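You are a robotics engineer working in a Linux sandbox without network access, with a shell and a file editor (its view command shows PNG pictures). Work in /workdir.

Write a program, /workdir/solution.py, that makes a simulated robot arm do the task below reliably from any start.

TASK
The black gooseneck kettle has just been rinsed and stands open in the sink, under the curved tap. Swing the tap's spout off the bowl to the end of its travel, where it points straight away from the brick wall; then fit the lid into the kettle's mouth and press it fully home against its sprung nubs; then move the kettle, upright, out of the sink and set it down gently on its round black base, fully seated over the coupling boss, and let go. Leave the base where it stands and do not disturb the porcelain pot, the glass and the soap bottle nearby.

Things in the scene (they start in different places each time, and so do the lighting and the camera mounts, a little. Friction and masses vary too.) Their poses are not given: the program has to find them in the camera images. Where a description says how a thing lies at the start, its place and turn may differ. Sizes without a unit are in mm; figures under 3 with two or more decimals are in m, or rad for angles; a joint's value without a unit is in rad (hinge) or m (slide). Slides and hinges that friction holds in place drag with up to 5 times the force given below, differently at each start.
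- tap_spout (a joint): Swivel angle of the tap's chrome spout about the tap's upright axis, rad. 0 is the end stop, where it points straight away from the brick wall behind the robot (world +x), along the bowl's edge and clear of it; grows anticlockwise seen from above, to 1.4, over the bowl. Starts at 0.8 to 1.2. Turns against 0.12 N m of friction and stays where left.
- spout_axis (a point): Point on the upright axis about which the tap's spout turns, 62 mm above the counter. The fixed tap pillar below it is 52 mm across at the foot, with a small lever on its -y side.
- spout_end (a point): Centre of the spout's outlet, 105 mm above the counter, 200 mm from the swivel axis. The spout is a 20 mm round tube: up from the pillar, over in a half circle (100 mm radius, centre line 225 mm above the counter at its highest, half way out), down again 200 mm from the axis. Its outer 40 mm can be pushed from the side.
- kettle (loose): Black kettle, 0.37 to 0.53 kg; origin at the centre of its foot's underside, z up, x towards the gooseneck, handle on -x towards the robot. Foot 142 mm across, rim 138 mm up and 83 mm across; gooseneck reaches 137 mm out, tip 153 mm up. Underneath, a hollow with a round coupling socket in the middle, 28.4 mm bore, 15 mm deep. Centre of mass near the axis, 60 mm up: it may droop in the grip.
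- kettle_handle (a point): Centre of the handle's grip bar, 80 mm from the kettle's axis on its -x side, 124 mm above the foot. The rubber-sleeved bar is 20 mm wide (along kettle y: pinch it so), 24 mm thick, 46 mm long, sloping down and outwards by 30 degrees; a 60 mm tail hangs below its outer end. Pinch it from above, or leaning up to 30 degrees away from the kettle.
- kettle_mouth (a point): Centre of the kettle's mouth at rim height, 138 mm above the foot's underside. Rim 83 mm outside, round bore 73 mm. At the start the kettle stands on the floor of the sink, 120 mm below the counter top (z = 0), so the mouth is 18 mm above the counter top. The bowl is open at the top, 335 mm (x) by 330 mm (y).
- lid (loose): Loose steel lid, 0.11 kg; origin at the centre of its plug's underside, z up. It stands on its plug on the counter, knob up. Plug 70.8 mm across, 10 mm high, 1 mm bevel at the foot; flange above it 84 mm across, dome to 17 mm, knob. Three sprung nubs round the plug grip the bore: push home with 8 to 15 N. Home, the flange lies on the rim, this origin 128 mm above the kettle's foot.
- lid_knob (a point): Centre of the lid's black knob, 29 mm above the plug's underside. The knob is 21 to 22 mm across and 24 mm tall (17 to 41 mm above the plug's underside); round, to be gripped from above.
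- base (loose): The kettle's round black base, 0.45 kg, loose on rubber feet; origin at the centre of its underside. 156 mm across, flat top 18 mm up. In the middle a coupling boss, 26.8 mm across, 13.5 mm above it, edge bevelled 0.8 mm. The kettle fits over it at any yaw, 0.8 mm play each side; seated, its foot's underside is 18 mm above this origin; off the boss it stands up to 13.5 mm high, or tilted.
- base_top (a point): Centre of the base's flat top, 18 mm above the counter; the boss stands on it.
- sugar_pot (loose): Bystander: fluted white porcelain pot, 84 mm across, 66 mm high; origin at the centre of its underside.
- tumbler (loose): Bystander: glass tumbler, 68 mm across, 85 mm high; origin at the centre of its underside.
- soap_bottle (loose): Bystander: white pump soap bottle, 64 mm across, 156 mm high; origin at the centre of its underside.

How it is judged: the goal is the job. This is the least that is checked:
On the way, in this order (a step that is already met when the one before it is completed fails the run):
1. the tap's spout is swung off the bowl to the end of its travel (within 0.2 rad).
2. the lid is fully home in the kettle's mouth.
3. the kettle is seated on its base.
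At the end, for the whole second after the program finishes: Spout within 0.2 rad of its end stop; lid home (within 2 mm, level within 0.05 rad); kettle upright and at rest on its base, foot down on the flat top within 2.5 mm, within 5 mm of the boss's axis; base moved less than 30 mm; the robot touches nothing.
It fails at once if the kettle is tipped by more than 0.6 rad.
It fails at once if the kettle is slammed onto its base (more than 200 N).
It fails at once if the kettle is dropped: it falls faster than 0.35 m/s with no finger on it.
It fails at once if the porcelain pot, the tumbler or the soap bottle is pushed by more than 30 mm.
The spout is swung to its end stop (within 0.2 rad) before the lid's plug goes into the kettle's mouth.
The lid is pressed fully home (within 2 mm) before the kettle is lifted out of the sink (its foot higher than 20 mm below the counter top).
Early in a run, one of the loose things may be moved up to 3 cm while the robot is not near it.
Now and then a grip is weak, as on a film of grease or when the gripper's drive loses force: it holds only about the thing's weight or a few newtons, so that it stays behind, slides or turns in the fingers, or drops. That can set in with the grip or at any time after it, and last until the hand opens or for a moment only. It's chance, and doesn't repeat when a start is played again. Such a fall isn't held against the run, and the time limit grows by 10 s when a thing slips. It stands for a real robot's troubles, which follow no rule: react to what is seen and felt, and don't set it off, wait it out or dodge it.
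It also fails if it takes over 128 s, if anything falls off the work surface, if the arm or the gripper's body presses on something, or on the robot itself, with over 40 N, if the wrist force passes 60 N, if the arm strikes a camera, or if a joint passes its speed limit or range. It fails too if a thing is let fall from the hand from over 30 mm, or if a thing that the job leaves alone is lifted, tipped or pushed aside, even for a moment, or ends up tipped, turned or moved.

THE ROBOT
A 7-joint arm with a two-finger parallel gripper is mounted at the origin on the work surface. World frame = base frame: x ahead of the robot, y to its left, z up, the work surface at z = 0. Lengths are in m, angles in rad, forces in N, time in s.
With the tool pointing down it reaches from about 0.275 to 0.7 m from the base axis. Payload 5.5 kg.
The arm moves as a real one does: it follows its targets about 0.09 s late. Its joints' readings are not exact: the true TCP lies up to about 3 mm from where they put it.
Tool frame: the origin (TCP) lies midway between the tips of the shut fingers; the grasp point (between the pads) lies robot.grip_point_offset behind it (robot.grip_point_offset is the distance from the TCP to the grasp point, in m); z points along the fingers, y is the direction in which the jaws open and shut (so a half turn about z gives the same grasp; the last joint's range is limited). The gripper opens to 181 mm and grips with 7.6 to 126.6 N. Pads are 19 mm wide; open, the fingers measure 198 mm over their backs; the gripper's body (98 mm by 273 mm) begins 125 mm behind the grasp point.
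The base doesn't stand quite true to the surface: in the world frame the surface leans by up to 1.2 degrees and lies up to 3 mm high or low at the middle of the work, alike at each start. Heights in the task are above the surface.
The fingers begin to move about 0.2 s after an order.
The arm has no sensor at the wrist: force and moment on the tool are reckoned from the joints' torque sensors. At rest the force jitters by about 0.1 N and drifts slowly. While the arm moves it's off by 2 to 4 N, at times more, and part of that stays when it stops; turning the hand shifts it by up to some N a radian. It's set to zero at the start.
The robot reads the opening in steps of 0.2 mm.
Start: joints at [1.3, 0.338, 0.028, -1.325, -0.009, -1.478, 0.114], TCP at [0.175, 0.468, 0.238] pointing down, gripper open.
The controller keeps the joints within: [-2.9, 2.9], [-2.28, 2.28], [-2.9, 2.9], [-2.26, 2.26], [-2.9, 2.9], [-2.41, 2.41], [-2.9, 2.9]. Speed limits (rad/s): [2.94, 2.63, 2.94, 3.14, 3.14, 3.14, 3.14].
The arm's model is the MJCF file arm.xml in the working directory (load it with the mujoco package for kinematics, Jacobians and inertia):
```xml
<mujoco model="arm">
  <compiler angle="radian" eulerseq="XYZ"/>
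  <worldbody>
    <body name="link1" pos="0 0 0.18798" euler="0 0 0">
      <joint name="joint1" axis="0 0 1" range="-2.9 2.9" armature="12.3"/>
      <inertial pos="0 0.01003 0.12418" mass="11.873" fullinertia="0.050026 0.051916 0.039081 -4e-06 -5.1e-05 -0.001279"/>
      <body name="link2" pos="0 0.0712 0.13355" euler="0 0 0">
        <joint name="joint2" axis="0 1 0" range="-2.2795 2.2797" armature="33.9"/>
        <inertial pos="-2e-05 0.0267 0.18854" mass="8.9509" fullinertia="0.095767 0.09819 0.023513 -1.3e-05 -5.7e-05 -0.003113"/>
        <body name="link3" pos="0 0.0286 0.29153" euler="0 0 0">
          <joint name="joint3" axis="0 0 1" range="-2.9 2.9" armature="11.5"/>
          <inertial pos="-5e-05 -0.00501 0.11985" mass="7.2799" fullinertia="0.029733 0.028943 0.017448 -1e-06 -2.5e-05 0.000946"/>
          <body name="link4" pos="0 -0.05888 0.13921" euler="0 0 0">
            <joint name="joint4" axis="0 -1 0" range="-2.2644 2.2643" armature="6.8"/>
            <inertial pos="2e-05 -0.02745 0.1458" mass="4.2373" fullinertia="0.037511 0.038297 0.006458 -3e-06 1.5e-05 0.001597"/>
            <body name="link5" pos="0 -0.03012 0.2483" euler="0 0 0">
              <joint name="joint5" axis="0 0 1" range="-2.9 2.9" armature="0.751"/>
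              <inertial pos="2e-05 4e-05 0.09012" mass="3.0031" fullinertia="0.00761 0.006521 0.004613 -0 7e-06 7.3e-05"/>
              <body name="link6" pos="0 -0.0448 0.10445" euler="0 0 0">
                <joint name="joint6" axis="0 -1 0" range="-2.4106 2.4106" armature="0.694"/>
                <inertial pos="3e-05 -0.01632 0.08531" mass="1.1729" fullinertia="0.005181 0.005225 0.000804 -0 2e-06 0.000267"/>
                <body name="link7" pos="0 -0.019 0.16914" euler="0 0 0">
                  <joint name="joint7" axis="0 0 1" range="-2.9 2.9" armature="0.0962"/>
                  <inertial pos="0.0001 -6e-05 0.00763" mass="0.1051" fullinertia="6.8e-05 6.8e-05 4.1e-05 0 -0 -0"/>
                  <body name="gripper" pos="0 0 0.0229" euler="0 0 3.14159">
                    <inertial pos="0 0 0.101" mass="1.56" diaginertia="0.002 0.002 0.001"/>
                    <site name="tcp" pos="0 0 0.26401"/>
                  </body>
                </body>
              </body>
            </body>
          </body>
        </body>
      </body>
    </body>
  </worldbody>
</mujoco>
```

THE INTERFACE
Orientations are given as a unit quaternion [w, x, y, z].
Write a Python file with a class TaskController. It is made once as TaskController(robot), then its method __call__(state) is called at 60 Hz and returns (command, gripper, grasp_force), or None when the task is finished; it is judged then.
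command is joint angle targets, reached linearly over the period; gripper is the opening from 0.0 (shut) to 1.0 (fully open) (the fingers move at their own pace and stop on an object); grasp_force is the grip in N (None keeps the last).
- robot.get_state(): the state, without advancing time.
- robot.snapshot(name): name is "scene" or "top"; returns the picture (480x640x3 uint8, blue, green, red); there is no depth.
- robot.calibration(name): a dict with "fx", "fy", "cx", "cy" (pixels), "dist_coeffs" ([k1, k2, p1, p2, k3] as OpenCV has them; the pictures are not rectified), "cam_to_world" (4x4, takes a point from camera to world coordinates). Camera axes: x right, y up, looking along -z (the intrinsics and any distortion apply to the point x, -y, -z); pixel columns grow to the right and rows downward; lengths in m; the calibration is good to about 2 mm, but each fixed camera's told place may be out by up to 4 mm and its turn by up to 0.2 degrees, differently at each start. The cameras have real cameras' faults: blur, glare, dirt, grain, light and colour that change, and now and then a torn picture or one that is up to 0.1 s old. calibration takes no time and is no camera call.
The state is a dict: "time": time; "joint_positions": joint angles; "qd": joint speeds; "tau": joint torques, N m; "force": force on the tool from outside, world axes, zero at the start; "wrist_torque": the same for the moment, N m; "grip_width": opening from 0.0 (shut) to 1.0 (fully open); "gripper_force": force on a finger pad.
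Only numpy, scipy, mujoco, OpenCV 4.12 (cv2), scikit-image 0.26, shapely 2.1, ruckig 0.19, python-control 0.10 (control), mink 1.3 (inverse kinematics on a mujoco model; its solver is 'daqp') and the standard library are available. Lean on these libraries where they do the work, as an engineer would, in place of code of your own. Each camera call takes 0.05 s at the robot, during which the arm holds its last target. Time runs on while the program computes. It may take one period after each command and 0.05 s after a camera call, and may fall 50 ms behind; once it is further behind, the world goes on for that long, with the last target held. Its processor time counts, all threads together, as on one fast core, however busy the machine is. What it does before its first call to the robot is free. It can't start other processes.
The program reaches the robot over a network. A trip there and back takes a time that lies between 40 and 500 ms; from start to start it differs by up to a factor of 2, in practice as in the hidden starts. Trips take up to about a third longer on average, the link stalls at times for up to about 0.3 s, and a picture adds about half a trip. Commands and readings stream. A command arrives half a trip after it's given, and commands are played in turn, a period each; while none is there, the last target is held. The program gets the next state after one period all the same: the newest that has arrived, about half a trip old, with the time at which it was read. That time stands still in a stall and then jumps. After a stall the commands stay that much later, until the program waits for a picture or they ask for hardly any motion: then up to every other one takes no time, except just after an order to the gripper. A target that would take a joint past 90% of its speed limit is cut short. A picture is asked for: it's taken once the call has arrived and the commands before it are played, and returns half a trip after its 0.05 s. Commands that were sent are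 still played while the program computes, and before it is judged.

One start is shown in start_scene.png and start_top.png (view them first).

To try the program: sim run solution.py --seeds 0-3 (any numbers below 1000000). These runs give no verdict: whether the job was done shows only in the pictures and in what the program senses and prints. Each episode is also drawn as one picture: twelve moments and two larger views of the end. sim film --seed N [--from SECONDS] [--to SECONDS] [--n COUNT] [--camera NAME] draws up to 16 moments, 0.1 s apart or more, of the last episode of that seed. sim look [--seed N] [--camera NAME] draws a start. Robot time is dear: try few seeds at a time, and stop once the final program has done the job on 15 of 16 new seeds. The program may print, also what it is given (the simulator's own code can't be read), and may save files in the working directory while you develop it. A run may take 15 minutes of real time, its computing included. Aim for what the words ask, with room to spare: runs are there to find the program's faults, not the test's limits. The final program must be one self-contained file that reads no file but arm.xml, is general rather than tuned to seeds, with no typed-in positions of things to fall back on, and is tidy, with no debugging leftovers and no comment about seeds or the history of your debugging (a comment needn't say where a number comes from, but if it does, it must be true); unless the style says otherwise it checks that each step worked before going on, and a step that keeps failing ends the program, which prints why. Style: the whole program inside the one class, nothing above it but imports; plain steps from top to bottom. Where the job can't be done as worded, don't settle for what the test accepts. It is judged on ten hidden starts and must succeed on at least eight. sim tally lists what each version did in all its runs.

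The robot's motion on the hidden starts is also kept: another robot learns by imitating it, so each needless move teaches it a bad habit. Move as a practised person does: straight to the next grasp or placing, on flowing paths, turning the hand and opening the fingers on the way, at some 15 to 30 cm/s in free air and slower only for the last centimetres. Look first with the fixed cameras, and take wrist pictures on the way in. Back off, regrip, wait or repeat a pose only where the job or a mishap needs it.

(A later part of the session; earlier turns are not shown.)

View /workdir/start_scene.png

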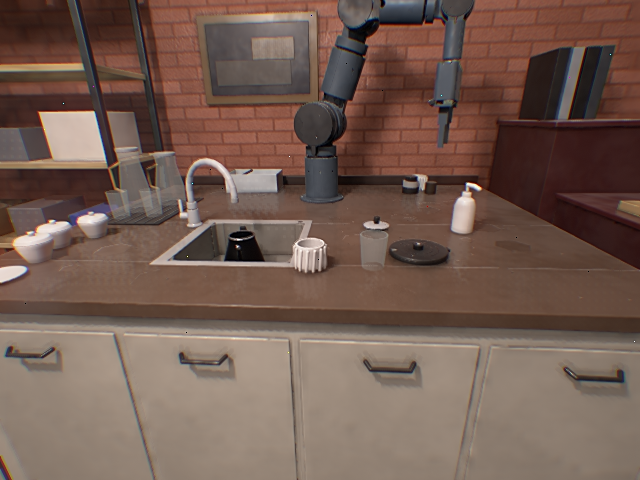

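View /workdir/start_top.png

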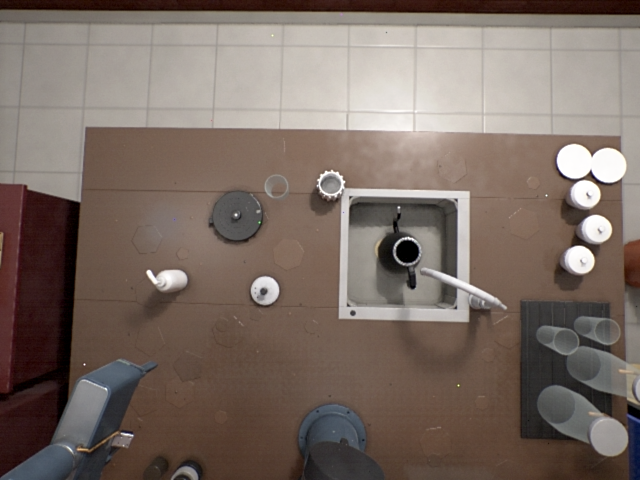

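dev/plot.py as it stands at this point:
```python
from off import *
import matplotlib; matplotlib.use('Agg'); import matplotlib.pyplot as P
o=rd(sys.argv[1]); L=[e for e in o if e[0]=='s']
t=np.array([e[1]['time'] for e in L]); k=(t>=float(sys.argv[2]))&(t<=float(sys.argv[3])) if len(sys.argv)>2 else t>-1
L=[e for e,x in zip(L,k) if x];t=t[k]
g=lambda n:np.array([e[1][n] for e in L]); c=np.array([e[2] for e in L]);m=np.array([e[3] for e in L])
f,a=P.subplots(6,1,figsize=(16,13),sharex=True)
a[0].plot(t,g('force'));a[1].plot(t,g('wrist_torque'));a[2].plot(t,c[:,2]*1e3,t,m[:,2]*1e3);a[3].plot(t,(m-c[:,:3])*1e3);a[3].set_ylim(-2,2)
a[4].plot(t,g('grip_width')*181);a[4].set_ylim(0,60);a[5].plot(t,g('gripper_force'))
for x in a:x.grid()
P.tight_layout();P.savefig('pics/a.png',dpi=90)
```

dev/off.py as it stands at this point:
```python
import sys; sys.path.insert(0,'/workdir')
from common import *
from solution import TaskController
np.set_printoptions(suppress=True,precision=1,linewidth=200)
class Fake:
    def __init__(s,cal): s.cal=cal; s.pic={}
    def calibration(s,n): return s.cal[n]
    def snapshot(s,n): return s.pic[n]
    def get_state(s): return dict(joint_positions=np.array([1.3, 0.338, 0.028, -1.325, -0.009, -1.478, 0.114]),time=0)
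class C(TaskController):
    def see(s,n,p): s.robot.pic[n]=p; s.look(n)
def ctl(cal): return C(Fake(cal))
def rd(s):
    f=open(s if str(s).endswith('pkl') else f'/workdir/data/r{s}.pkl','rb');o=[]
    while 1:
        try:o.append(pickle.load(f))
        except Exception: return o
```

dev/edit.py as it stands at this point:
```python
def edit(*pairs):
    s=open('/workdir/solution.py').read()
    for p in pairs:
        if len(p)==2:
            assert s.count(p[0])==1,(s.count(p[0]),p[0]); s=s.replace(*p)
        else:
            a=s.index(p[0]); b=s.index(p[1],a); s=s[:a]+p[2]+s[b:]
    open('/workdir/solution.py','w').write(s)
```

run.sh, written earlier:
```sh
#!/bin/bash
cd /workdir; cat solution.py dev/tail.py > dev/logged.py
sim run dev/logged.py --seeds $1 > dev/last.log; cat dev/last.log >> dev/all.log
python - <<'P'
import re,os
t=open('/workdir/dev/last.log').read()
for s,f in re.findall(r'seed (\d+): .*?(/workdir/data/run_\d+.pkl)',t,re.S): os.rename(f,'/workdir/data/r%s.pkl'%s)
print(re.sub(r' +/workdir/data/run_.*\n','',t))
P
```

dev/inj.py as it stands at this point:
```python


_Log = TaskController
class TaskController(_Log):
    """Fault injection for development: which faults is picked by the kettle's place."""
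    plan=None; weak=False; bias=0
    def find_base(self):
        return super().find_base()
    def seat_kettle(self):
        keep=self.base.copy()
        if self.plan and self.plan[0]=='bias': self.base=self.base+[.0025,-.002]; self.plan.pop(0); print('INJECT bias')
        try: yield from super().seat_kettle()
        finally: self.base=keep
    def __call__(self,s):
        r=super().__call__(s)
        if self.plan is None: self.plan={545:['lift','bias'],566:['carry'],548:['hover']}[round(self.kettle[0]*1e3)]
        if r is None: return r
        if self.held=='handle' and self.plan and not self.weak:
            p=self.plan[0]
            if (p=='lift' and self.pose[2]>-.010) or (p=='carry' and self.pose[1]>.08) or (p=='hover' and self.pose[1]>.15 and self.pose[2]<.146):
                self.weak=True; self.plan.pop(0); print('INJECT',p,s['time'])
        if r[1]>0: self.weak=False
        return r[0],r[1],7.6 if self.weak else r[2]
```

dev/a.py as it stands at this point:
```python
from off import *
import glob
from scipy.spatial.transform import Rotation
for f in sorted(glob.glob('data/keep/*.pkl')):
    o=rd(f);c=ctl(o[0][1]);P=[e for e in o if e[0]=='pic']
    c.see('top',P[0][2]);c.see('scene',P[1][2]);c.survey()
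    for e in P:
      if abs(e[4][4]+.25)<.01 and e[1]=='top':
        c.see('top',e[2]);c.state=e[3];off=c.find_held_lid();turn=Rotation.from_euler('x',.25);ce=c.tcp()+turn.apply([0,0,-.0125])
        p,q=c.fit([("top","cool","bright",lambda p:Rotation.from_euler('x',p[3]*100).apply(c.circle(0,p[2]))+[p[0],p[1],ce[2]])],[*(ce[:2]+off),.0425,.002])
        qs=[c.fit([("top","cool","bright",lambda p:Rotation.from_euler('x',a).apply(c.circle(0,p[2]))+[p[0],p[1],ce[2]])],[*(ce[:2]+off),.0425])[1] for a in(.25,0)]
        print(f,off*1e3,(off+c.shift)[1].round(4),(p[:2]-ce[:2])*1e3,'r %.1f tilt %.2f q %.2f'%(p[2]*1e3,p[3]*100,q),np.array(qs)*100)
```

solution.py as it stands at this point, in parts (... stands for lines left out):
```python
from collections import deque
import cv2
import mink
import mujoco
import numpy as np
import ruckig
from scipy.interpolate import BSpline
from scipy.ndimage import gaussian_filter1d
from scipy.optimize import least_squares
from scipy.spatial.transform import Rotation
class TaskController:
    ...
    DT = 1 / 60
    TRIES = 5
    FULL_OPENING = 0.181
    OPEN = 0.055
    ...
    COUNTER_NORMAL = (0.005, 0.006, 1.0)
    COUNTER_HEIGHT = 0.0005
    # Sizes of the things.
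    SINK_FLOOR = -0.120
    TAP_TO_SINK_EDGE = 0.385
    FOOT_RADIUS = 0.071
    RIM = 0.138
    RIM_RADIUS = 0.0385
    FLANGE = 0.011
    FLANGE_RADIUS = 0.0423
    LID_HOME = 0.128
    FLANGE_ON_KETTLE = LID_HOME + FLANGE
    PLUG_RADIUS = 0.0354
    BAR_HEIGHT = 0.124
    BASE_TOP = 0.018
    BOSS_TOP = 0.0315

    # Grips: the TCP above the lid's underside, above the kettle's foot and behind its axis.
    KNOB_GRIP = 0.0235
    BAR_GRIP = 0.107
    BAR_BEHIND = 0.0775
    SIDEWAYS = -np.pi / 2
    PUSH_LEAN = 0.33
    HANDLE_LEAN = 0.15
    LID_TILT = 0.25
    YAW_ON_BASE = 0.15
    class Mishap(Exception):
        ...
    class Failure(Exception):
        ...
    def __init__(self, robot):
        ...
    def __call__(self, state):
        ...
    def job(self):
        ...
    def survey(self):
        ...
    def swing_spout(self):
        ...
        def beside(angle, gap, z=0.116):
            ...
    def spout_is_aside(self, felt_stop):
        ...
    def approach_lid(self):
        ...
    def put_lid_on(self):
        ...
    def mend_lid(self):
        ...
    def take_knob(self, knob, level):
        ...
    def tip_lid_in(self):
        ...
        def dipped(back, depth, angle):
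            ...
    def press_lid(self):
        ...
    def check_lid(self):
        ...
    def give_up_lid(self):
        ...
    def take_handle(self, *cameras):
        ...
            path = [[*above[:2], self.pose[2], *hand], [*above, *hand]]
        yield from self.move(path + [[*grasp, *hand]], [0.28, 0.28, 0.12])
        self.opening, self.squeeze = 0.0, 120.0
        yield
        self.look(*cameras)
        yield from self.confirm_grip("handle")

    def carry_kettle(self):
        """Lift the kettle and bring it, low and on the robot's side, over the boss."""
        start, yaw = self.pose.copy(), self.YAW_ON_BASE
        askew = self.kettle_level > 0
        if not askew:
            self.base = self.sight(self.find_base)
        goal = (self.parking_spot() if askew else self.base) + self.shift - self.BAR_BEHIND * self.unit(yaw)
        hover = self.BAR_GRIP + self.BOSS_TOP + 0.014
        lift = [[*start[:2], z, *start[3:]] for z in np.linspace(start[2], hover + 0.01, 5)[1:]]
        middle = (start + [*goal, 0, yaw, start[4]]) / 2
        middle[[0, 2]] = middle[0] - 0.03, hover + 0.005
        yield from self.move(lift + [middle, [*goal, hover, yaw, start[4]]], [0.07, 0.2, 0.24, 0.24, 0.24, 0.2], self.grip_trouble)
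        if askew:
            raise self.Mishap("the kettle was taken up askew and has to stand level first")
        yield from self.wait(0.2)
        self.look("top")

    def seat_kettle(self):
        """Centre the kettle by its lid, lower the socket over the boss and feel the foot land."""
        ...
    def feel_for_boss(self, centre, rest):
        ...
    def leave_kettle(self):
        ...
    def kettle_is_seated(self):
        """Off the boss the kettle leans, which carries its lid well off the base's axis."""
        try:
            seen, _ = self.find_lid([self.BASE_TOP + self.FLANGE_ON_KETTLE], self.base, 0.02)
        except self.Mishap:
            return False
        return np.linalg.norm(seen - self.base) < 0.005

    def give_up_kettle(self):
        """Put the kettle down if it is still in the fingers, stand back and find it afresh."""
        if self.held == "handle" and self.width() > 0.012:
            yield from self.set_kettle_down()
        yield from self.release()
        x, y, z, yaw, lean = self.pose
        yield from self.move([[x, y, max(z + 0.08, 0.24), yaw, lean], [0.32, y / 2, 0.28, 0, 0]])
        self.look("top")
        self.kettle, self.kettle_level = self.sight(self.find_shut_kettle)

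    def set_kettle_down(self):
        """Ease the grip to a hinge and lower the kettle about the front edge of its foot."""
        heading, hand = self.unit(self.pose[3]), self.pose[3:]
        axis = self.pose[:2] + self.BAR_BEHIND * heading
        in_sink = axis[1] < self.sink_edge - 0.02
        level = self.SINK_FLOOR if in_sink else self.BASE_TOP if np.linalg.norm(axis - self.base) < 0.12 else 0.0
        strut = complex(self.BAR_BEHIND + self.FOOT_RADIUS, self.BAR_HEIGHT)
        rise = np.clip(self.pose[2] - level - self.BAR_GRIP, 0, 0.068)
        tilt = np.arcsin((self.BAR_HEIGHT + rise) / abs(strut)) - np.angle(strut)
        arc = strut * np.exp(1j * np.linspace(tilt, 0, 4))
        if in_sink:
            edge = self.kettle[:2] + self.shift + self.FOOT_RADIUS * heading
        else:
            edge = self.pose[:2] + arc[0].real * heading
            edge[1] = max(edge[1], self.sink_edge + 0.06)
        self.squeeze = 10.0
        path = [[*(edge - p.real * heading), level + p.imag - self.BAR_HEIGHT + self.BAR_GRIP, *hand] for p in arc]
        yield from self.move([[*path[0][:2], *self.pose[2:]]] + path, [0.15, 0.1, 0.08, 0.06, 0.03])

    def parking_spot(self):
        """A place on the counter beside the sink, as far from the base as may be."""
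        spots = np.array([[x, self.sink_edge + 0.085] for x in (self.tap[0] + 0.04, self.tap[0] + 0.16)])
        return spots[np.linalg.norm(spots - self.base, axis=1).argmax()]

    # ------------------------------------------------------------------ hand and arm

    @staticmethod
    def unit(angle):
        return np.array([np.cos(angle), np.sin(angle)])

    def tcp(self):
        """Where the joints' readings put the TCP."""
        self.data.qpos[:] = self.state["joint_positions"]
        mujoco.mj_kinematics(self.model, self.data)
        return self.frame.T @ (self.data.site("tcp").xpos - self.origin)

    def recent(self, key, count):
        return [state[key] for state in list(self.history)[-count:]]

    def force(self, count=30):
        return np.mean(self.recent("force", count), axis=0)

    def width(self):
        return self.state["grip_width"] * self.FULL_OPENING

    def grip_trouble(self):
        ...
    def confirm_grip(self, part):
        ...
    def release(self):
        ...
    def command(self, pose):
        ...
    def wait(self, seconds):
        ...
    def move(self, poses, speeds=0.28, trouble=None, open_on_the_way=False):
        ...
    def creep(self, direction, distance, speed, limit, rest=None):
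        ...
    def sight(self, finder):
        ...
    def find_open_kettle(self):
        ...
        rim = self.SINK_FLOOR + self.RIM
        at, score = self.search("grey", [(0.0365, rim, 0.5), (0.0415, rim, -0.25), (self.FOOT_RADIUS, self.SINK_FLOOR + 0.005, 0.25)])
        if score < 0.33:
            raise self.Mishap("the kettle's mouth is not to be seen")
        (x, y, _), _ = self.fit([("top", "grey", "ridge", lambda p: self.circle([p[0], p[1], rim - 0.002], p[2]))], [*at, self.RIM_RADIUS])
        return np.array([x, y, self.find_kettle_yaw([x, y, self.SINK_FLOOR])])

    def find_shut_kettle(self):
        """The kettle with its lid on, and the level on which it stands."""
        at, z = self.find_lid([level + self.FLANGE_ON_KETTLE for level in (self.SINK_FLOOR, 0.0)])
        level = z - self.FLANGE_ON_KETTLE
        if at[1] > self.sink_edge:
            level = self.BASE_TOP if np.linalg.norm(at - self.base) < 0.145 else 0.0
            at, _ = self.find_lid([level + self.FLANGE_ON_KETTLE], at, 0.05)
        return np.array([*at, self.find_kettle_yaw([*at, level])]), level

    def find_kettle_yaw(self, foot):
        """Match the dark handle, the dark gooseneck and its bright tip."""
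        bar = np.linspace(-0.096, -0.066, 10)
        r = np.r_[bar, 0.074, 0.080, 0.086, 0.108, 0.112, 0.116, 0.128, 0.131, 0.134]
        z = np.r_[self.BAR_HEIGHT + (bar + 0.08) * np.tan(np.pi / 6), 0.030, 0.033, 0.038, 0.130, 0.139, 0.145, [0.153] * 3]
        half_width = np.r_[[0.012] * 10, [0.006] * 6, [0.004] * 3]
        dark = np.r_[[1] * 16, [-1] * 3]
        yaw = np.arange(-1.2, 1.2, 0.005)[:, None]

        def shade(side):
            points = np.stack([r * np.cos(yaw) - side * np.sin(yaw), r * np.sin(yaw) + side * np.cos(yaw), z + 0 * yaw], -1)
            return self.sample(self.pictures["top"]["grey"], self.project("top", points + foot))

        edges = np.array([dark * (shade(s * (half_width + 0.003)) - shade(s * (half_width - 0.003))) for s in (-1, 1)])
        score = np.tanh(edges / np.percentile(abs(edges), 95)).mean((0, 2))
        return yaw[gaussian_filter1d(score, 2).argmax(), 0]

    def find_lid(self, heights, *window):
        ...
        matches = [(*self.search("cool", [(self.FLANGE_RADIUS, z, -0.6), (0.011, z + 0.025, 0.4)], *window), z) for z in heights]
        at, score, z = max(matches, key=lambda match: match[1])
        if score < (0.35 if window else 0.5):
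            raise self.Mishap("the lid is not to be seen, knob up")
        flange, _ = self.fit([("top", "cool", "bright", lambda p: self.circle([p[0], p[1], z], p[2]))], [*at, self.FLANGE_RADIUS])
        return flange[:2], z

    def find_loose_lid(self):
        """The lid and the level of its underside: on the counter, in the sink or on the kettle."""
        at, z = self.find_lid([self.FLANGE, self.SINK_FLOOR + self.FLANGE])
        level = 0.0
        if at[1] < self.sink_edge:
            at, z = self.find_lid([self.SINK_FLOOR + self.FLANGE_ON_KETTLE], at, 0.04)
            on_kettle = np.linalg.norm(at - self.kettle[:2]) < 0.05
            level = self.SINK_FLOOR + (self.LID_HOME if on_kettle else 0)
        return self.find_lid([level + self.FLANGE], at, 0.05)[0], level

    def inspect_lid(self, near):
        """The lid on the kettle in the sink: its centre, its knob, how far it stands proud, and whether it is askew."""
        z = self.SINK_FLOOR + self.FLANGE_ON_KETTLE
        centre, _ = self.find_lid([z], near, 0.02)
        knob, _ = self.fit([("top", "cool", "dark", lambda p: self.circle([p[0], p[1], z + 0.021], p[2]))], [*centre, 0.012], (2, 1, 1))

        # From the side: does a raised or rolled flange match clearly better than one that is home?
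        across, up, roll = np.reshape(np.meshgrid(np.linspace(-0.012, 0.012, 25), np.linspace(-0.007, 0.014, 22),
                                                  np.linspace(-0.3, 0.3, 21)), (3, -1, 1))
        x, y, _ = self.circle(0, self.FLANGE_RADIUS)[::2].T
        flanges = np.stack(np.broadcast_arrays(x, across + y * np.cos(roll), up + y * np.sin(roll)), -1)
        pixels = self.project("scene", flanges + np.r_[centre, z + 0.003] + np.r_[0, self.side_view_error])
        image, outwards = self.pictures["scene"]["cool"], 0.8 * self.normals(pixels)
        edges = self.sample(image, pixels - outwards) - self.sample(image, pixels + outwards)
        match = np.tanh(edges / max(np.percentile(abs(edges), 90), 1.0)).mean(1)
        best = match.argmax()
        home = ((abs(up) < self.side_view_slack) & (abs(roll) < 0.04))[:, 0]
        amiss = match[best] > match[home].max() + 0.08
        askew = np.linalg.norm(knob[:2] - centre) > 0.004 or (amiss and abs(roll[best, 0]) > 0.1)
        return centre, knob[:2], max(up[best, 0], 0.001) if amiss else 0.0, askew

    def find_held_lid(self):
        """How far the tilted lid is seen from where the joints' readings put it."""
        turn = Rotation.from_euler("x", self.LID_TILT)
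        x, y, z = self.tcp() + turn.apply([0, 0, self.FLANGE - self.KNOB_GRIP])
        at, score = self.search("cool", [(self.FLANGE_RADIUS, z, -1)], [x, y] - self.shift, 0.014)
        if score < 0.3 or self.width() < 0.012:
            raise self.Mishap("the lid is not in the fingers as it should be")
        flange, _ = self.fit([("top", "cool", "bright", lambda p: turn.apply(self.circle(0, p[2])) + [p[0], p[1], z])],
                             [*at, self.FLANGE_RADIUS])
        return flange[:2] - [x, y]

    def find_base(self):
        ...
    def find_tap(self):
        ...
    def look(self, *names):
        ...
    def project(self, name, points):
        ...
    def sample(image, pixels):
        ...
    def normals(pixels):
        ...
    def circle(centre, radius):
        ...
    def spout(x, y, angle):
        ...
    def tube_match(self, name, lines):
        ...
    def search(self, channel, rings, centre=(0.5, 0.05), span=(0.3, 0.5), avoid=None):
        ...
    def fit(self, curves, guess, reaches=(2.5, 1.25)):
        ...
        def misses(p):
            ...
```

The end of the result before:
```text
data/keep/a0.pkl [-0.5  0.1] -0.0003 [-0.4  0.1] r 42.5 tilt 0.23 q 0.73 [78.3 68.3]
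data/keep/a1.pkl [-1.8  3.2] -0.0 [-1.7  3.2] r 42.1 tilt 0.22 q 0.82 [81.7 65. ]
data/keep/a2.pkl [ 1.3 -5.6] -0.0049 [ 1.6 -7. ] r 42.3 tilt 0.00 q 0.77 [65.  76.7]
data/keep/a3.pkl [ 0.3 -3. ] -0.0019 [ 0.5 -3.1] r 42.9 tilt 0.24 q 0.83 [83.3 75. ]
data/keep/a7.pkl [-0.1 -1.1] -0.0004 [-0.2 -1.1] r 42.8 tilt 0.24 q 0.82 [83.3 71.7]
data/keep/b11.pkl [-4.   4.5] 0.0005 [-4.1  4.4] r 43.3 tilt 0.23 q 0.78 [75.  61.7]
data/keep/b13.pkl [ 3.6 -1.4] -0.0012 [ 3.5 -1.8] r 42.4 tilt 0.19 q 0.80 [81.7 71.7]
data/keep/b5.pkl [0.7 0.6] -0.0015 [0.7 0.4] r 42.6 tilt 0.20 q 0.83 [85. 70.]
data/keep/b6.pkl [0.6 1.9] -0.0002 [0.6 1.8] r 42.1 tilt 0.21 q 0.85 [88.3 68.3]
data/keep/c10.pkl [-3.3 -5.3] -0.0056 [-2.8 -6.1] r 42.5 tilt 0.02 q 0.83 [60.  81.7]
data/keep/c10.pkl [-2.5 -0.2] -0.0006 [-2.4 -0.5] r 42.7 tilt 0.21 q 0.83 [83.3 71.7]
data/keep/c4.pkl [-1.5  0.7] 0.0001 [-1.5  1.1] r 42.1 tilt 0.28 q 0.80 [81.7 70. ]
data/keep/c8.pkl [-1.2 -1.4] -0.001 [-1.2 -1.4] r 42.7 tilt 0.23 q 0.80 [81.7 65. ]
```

```bash
cd /workdir; python dev/plot.py 10 52 66; python - <<'E'
import sys;sys.path.insert(0,'dev')
from off import *
o=rd(10);c=ctl(o[0][1]);P=[e for e in o if e[0]=='pic' and e[3]['time']>56];ims=[]
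for e in P[:4]:
    c.see('top',e[2]);u=c.project('top',[.53,.34,.12]).astype(int)
    l,_=c.find_lid([.157],[.54,.34],.05);k,_=c.fit([("top","cool","dark",lambda p:c.circle([p[0],p[1],.178],p[2]))],[*l,.012],(3,2,1,1));print(e[3]['time'],l*1e3,(k[:2]-l)*1e3,e[4]*1e3,e[3]['grip_width']*181)
    ims.append(cv2.resize(e[2][u[1]-65:u[1]+65,u[0]-55:u[0]+55],None,fx=4,fy=4,interpolation=cv2.INTER_CUBIC))
cv2.imwrite('pics/b.png',np.hstack(ims))
E
```

View /workdir/pics/b.png

View /workdir/pics/a.png

```text
57.1 [537.4 344.2] [-5.8 -2.5] [320. 160. 280.   0.   0.] 54.91854678168546
59.8417 [537.8 343.5] [-6.3 -1.9] [473.4 300.9 125.  560.  150. ] 51.375414731254146
63.0583 [543.  338.9] [-6.7 -1.7] [320.  150.4 280.    0.    0. ] 54.91854678168546
65.9083 [544. 341.] [12.1  3. ] [482.7 292.5 125.  635.  150. ] 43.049054412740546
```

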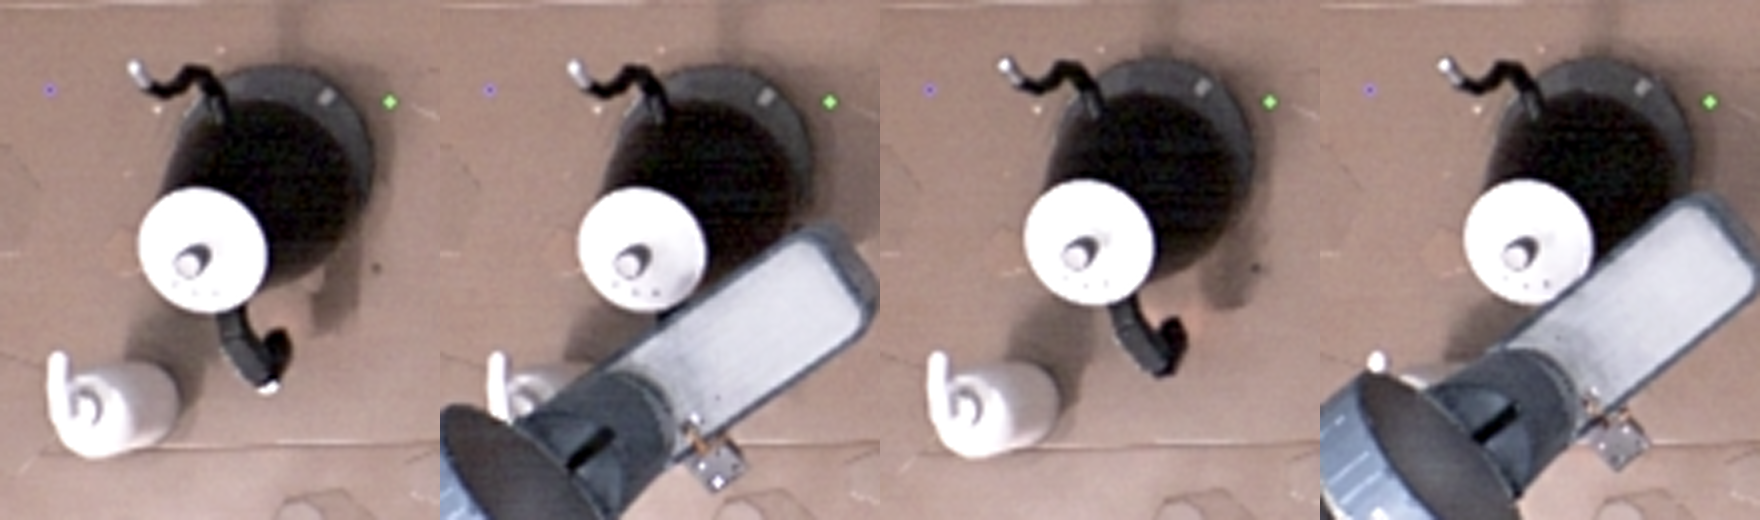

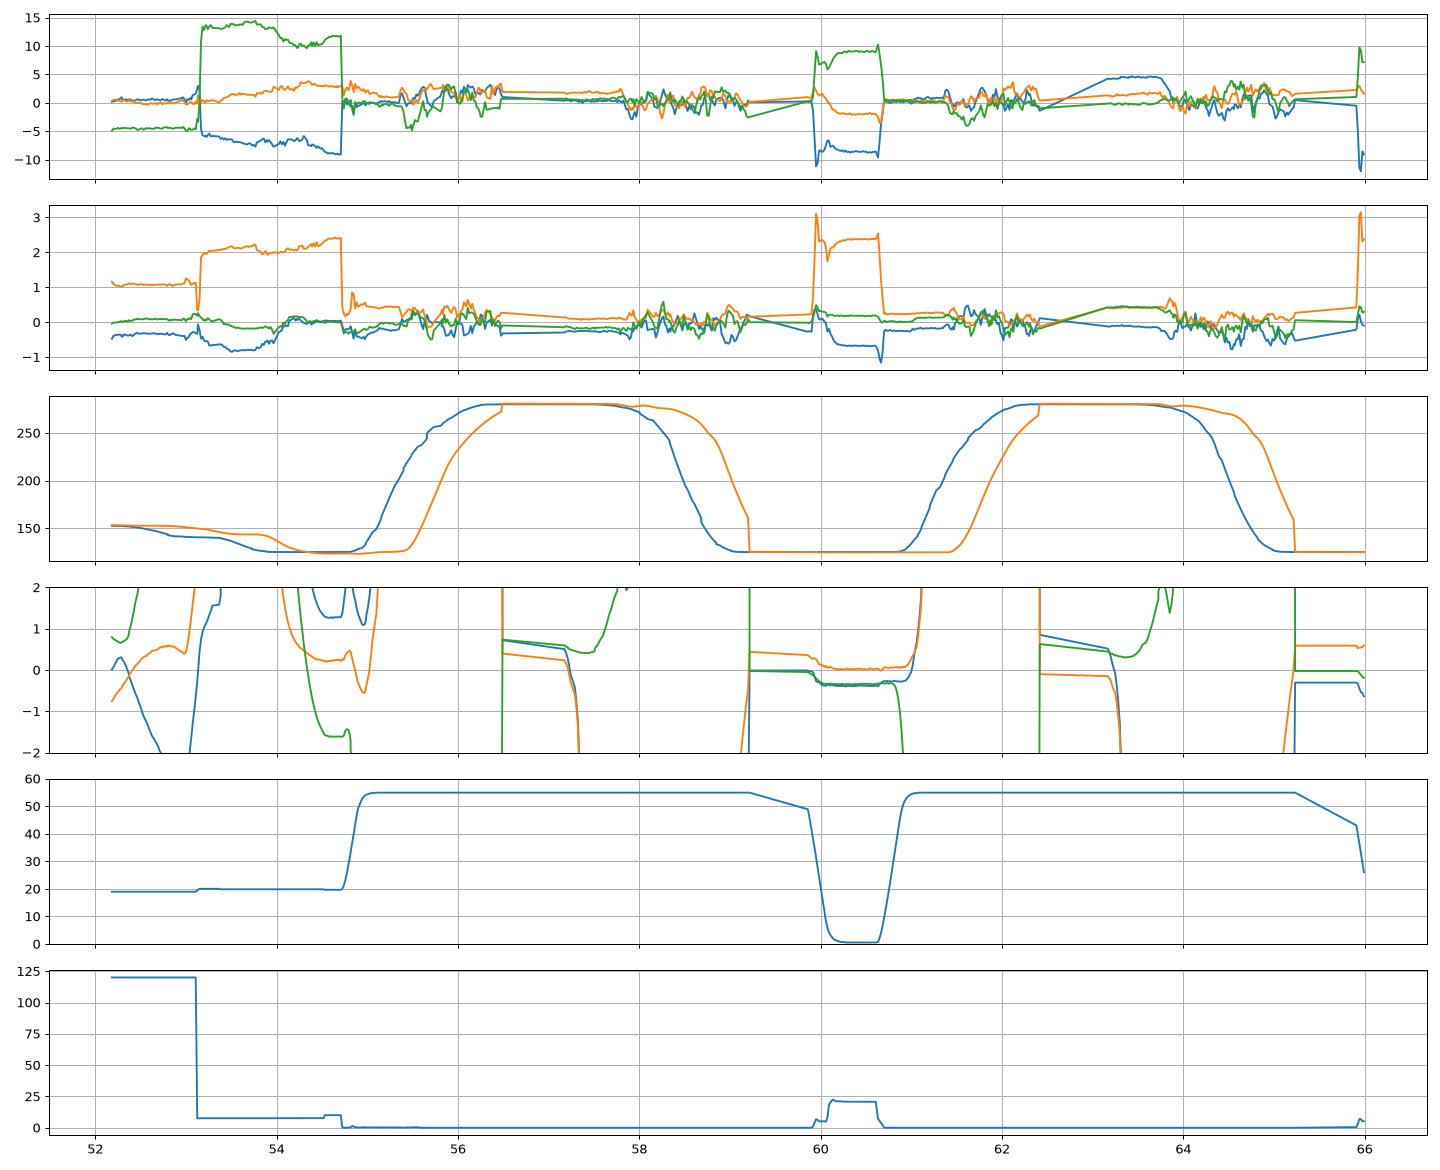

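```bash
cd /workdir/dev; python - <<'E'
from edit import edit
edit(
("        flange, _ = self.fit([(\"top\", \"cool\", \"bright\", lambda p: turn.apply","    def find_base",'''
        def flange(dx, dy, radius, sag=0.0):
            """`sag` is how far the flange's edge has turned from its place."""
            return Rotation.from_euler("x", self.LID_TILT - sag / radius).apply(self.circle(0, radius)) + [dx, dy, z]

        seen, _ = self.fit([("top", "cool", "bright", lambda p: flange(*p))], [*at, self.FLANGE_RADIUS])
        turned, _ = self.fit([("top", "cool", "bright", lambda p: flange(*p))], [*seen, 0.002])
        if turned[3] > 0.007:
            raise self.Mishap("the lid has turned in the fingers")
        return seen[:2] - [x, y]

'''),
("def flange(dx, dy, radius, sag=0.0)","def flange(cx, cy, radius, sag=0.0)"),
("+ [dx, dy, z]","+ [cx, cy, z]"),
('''        turn = Rotation.from_euler("x", self.LID_TILT)
        x, y, z = self.tcp() + turn.apply(''','''        x, y, z = self.tcp() + Rotation.from_euler("x", self.LID_TILT).apply('''),
("        knob, _ = self.fit([(\"top\", \"cool\", \"dark\", lambda p: self.circle([p[0], p[1], z + 0.021], p[2]))], [*centre, 0.012], (2, 1, 1))\n","        knob = self.find_knob(centre, z)\n"),
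("knob[:2] - centre","knob - centre"),("return centre, knob[:2],","return centre, knob,"),
("    def find_loose_lid",'''    def find_knob(self, flange, z):
        """The knob's centre, which stands over the flange's if the lid is level."""
        knob, _ = self.fit([("top", "cool", "dark", lambda p: self.circle([p[0], p[1], z + self.KNOB_OVER_FLANGE], p[2]))],
                           [*flange, 0.012], (2, 1, 1))
        return knob[:2]

    def find_loose_lid'''),
("    FLANGE_RADIUS = 0.0423\n","    FLANGE_RADIUS = 0.0423\n    KNOB_OVER_FLANGE = 0.021\n"),
("    def find_shut_kettle","    def find_kettle_yaw",'''    def find_shut_kettle(self):
        """The kettle with its lid on, and the level that its handle stands for."""
        at, z = self.find_lid([level + self.FLANGE_ON_KETTLE for level in (self.SINK_FLOOR, 0.0)])
        level = z - self.FLANGE_ON_KETTLE
        if at[1] > self.sink_edge:
            level = self.BASE_TOP if self.over_base(at) else 0.0
            at, _ = self.find_lid([level + self.FLANGE_ON_KETTLE], at, 0.05)
        yaw = self.find_kettle_yaw([*at, level])
        if self.over_base(at):
            lean = (self.find_knob(at, level + self.FLANGE_ON_KETTLE) - at) @ self.unit(yaw) / self.KNOB_OVER_FLANGE
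            level += self.BAR_BEHIND * np.clip(lean, -0.3, 0.1) - 0.004
        return np.array([*at, yaw]), level

'''),
("    def carry_kettle","    def seat_kettle",'''    def carry_kettle(self):
        """Lift the kettle and bring it, low and on the robot's side, over the boss."""
        if self.over_base(self.kettle[:2]):
            raise self.Mishap("the kettle has to stand level on the counter first")
        self.base = self.sight(self.find_base)
        start = self.pose.copy()
        goal = self.kettle_pose(self.base, self.BOSS_TOP + 0.014)
        lift = [[*start[:2], z, *start[3:]] for z in np.linspace(start[2], goal[2] + 0.01, 5)[1:]]
        middle = (lift[-1] + goal) / 2 - [0.03, 0, 0, 0, 0]
        yield from self.move(lift + [middle, goal], [0.07, 0.2, 0.24, 0.24, 0.24, 0.2], self.grip_trouble)
        yield from self.wait(0.2)
        self.look("top")

'''),
("    def give_up_kettle","    # ------------------------------------------------------------------ hand and arm",'''    def give_up_kettle(self):
        """Put the kettle down if it is still in the fingers, stand back and find it afresh."""
        if self.held == "handle" and self.width() > 0.012:
            if self.over_base(self.pose[:2] + self.BAR_BEHIND * self.unit(self.pose[3])) and not self.grip_trouble():
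                yield from self.take_kettle_aside()
            yield from self.set_kettle_down()
        yield from self.release()
        x, y, z, yaw, lean = self.pose
        yield from self.move([[x, y, max(z + 0.08, 0.24), yaw, lean], [0.32, y / 2, 0.28, 0, 0]])
        self.look("top")
        self.kettle, self.kettle_level = self.sight(self.find_shut_kettle)

    def take_kettle_aside(self):
        """Carry the kettle off the base to the free counter beside the sink."""
        spots = np.array([[self.tap[0] + ahead, self.sink_edge + 0.08] for ahead in (0.06, 0.19)])
        spot = spots[np.linalg.norm(spots - self.base, axis=1).argmax()]
        clear = max(self.pose[2] - self.BAR_GRIP + 0.025, 0.065)
        up = [*self.pose[:2], self.BAR_GRIP + clear, *self.pose[3:]]
        yield from self.move([up, up, self.kettle_pose(spot, clear), self.kettle_pose(spot, 0.04)], 0.15)

    def set_kettle_down(self):
        """Ease the grip to a hinge and let the kettle down about the front edge of its foot, which must not be pushed."""
        heading, hand = self.unit(self.pose[3]), self.pose[3:]
        axis = self.pose[:2] + self.BAR_BEHIND * heading
        in_sink = axis[1] < self.sink_edge - 0.02
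        level = self.SINK_FLOOR if in_sink else self.BASE_TOP if self.over_base(axis) else 0.0
        strut = complex(self.BAR_BEHIND + self.FOOT_RADIUS, self.BAR_HEIGHT)
        sine = (self.BAR_HEIGHT + max(self.pose[2] - level - self.BAR_GRIP, 0)) / abs(strut)
        arc = strut * np.exp(1j * np.linspace(np.arcsin(min(sine, 1)) - np.angle(strut), 0, 4))
        edge = self.pose[:2] + arc[0].real * heading
        if not in_sink:
            edge[1] = max(edge[1], self.sink_edge + 0.06)
        elif sine > 1:
            edge = self.kettle[:2] + self.shift + self.FOOT_RADIUS * heading
        path = np.array([[*(edge - p.real * heading), level + p.imag - self.BAR_HEIGHT + self.BAR_GRIP, *hand] for p in arc])
        if in_sink:
            # The handle's tail has to clear the bowl's rear wall.
            path[:, 0] = np.maximum(path[:, 0], self.tap[0] + 0.012)
        self.squeeze = 10.0
        yield from self.move([[*path[0, :2], *self.pose[2:]], *path], [0.15, 0.1, 0.08, 0.06, 0.03])

    def kettle_pose(self, axis, foot):
        """The hand pose that holds the kettle's axis over a place, with its foot at a height."""
        behind = axis + self.shift - self.BAR_BEHIND * self.unit(self.YAW_ON_BASE)
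        return np.r_[behind, foot + self.BAR_GRIP, self.YAW_ON_BASE, self.HANDLE_LEAN]

    def over_base(self, axis):
        return np.linalg.norm(axis - self.base) < 0.135

'''),
)
E
cd ..; python - <<'E'
s=open('dev/inj.py').read()
s=s.replace("{545:['lift','bias'],566:['carry'],548:['hover']}","{545:['lift','big'],566:['drop'],548:['hover']}").replace("        try: yield","        if self.plan and self.plan[0]=='big': self.base=self.base+[.008,.007]; self.plan.pop(0); print('INJECT big')\n        try: yield")
s=s.replace("        if r[1]>0:","""        if self.plan and self.plan[0]=='drop' and self.held=='knob' and self.pose[1]<-.0 and self.pose[1]>-.12 and self.pose[2]>.05: self.plan.pop(0); self.n=14; print('INJECT drop')
        if getattr(self,'n',0)>0: self.n-=1; return r[0],.2,r[2]
        if r[1]>0:""")
open('dev/inj.py','w').write(s)
E
cat > dev/a.py <<'E'
from off import *
import glob
for f in sorted(glob.glob('data/keep/*.pkl')):
    o=rd(f);c=ctl(o[0][1]);P=[e for e in o if e[0]=='pic']
    c.see('top',P[0][2]);c.see('scene',P[1][2]);c.survey()
    for e in P:
      if abs(e[4][4]+.25)<.01 and e[1]=='top':
        c.see('top',e[2]);c.state=e[3]
        try: print(f[-7:],c.find_held_lid()*1e3,end='; ')
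        except c.Mishap as m: print(f[-7:],m,end='; ')
E
python dev/a.py; echo; dev/run.sh 4,8,10 dev/inj.py | grep -v survey
```

```text
/a0.pkl [-0.5  0.1]; /a1.pkl [-1.8  3.2]; /a2.pkl the lid has turned in the fingers; /a3.pkl [ 0.3 -3. ]; /a7.pkl [-0.1 -1.1]; b11.pkl [-4.   4.5]; b13.pkl [ 3.6 -1.4]; /b5.pkl [0.7 0.6]; /b6.pkl [0.6 1.9]; c10.pkl the lid has turned in the fingers; c10.pkl [-2.5 -0.2]; /c4.pkl [-1.5  0.7]; /c8.pkl [-1.2 -1.4]; 
seed 4: stopped at 45.89 s: the force at the wrist passed 60 N (45.89 s, 0.53 s of it while the program computed)
  peaks (forces smoothed over 0.04 s; joint_speed as a share of its limit): {'wrist_N': 60.14, 'joint_speed': 0.66}
  printed:
    8.4 creep True [ 625.6 -404.5  116.1] [12.3 14.2 -0.6] 3.0 q0.82(dz4.5)
    11.3 spout True -10. 
    11.3 put_lid_on find_loose_lid [515.5  43.3] 0. s0.89 s0.85 q0.92 s0.83 q0.92
    11.3 put_lid_on find_open_kettle [ 545.1 -198.1  245. ] s0.58 q1.00
    15.8 tip_lid_in find_held_lid [-1.4  0.7] s0.63 q0.80 q0.78
    21.9 creep True [ 547.5 -199.8   31.7] [-1.5 13.9 23.4] 18.1 
    25.5 check_lid <lambda> [ 545.4 -198. ] [ 546.  -199.5] 0. False s0.79 q0.88 q0.98
    25.5 carry_kettle find_base [538.3 314.5] s0.73 q0.62 s0.85 q1.00
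    INJECT lift 25.9333
    Again: the grip on the handle went weak
    31.0 give_up_kettle find_shut_kettle [ 513.9 -207.4  260. ] -120. s0.92 s0.79 q0.97
    34.1 carry_kettle find_base [538.3 314.6] s0.12 s0.74 q0.65 s0.85 q1.00
    INJECT big
    39.1 seat_kettle <lambda> [536.8 314.7] 184.2 s0.91 q1.00
    41.2 creep True [472.5 310.  138.7] [-5.2  5.   7.4] 119.9 
seed 8: ran (60.57 s, 0.87 s of it while the program computed)
  peaks (forces smoothed over 0.04 s; joint_speed as a share of its limit): {'wrist_N': 40.4, 'joint_speed': 0.58}
  printed:
    7.5 creep True [ 610.  -376.3  115.5] [ 7.7 16.5 -3.9] 3.6 q0.98(dz-3.4)
    10.5 spout True 290. 
    10.5 put_lid_on find_loose_lid [495.8 130.9] 0. s0.84 s0.80 q0.85 s0.84 q0.87
    10.5 put_lid_on find_open_kettle [ 566.1 -150.7  -50. ] s0.62 q1.00
    INJECT drop
    Again: the grip on the knob went weak
    19.3 put_lid_on find_loose_lid [559.5 -44.5] -120. s0.59 s0.66 q0.28 s0.45 q0.30 s0.56 q0.42
    19.3 put_lid_on find_open_kettle [ 566.  -151.4  -45. ] s0.61 q1.00
    Again: the fingers got no firm hold of the knob
    25.7 put_lid_on find_loose_lid [559.9 -50. ] -120. s0.63 s0.81 q0.73 s0.50 q0.73 s0.72 q0.70
    25.7 put_lid_on find_open_kettle [ 566.5 -160.9  -15. ] s0.62 q1.00
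    Again: the grip on the knob went weak
    34.3 put_lid_on find_loose_lid [559.3  29.1] 0. s0.86 s0.84 q0.90 s0.80 q0.90
    34.3 put_lid_on find_open_kettle [ 566.3 -161.1  -15. ] s0.63 q1.00
    38.5 tip_lid_in find_held_lid [-1.  -1.1] s0.63 q0.87 q0.83
    43.9 creep True [ 567.  -160.9   31.5] [-5.4 13.7 23.9] 18.0 
    47.4 check_lid <lambda> [ 565.2 -160.5] [ 566.3 -162.5] 0. False s0.65 q0.85 q0.92
    47.4 carry_kettle find_base [396.1 387.5] s0.70 q0.70 s0.89 q1.00
    52.5 seat_kettle <lambda> [393.2 387.2] 184.7 s0.85 q1.00
    55.8 creep False [323.6 375.9 129.4] [-1.7  6.4 -5.4] 119.9 
    57.1 creep True [323.5 375.9 125.6] [-6.6  6.1  2.1] 119.9 
    59.1 END [-0.3  0.8] s0.88 q1.00
    Done: spout at its stop, lid home, kettle seated
seed 10: stopped at 39.20 s: the force at the wrist passed 60 N (39.2 s, 0.54 s of it while the program computed)
  peaks (forces smoothed over 0.04 s; joint_speed as a share of its limit): {'wrist_N': 61.69, 'joint_speed': 0.65}
  printed:
    8.6 creep True [ 626.8 -422.9  116.1] [5.  8.5 4.1] 4.2 q0.83(dz-2.1)
    11.7 spout True 20. 
    11.7 put_lid_on find_loose_lid [527.6  27.1] 0. s0.88 s0.85 q0.88 s0.85 q0.88
    11.7 put_lid_on find_open_kettle [ 548.  -223.2  155. ] s0.57 q0.80
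    16.3 tip_lid_in find_held_lid [-2.9  0.4] s0.65 q0.78 q0.82
    22.7 creep True [ 551.3 -225.3   31.9] [-8.3  2.2 22.6] 18.1 
    26.6 check_lid <lambda> [ 547.7 -222.6] [ 547.7 -224. ] 0. False s0.70 q0.77 q0.87
    26.6 carry_kettle find_base [608.8 334.7] s0.71 q0.65 s0.81 q1.00
    31.9 seat_kettle <lambda> [607.1 335. ] 185.3 s0.84 q1.00
    INJECT hover 32.3583
    32.9 creep True [537.6 325.1 147.9] [-7.7  0.4 12. ] 7.6 
    Again: the kettle hangs askew in the fingers
    36.8 give_up_kettle find_shut_kettle [535.9 343.6 610. ] 0.6 s0.69 s0.77 q0.55 s0.70 q0.57 q0.63
seed 4 drawn, picture: /workdir/pics/film_42_4.png
seed 8 drawn, picture: /workdir/pics/film_42_8.png
seed 10 drawn, picture: /workdir/pics/film_42_10.png
3 run
```

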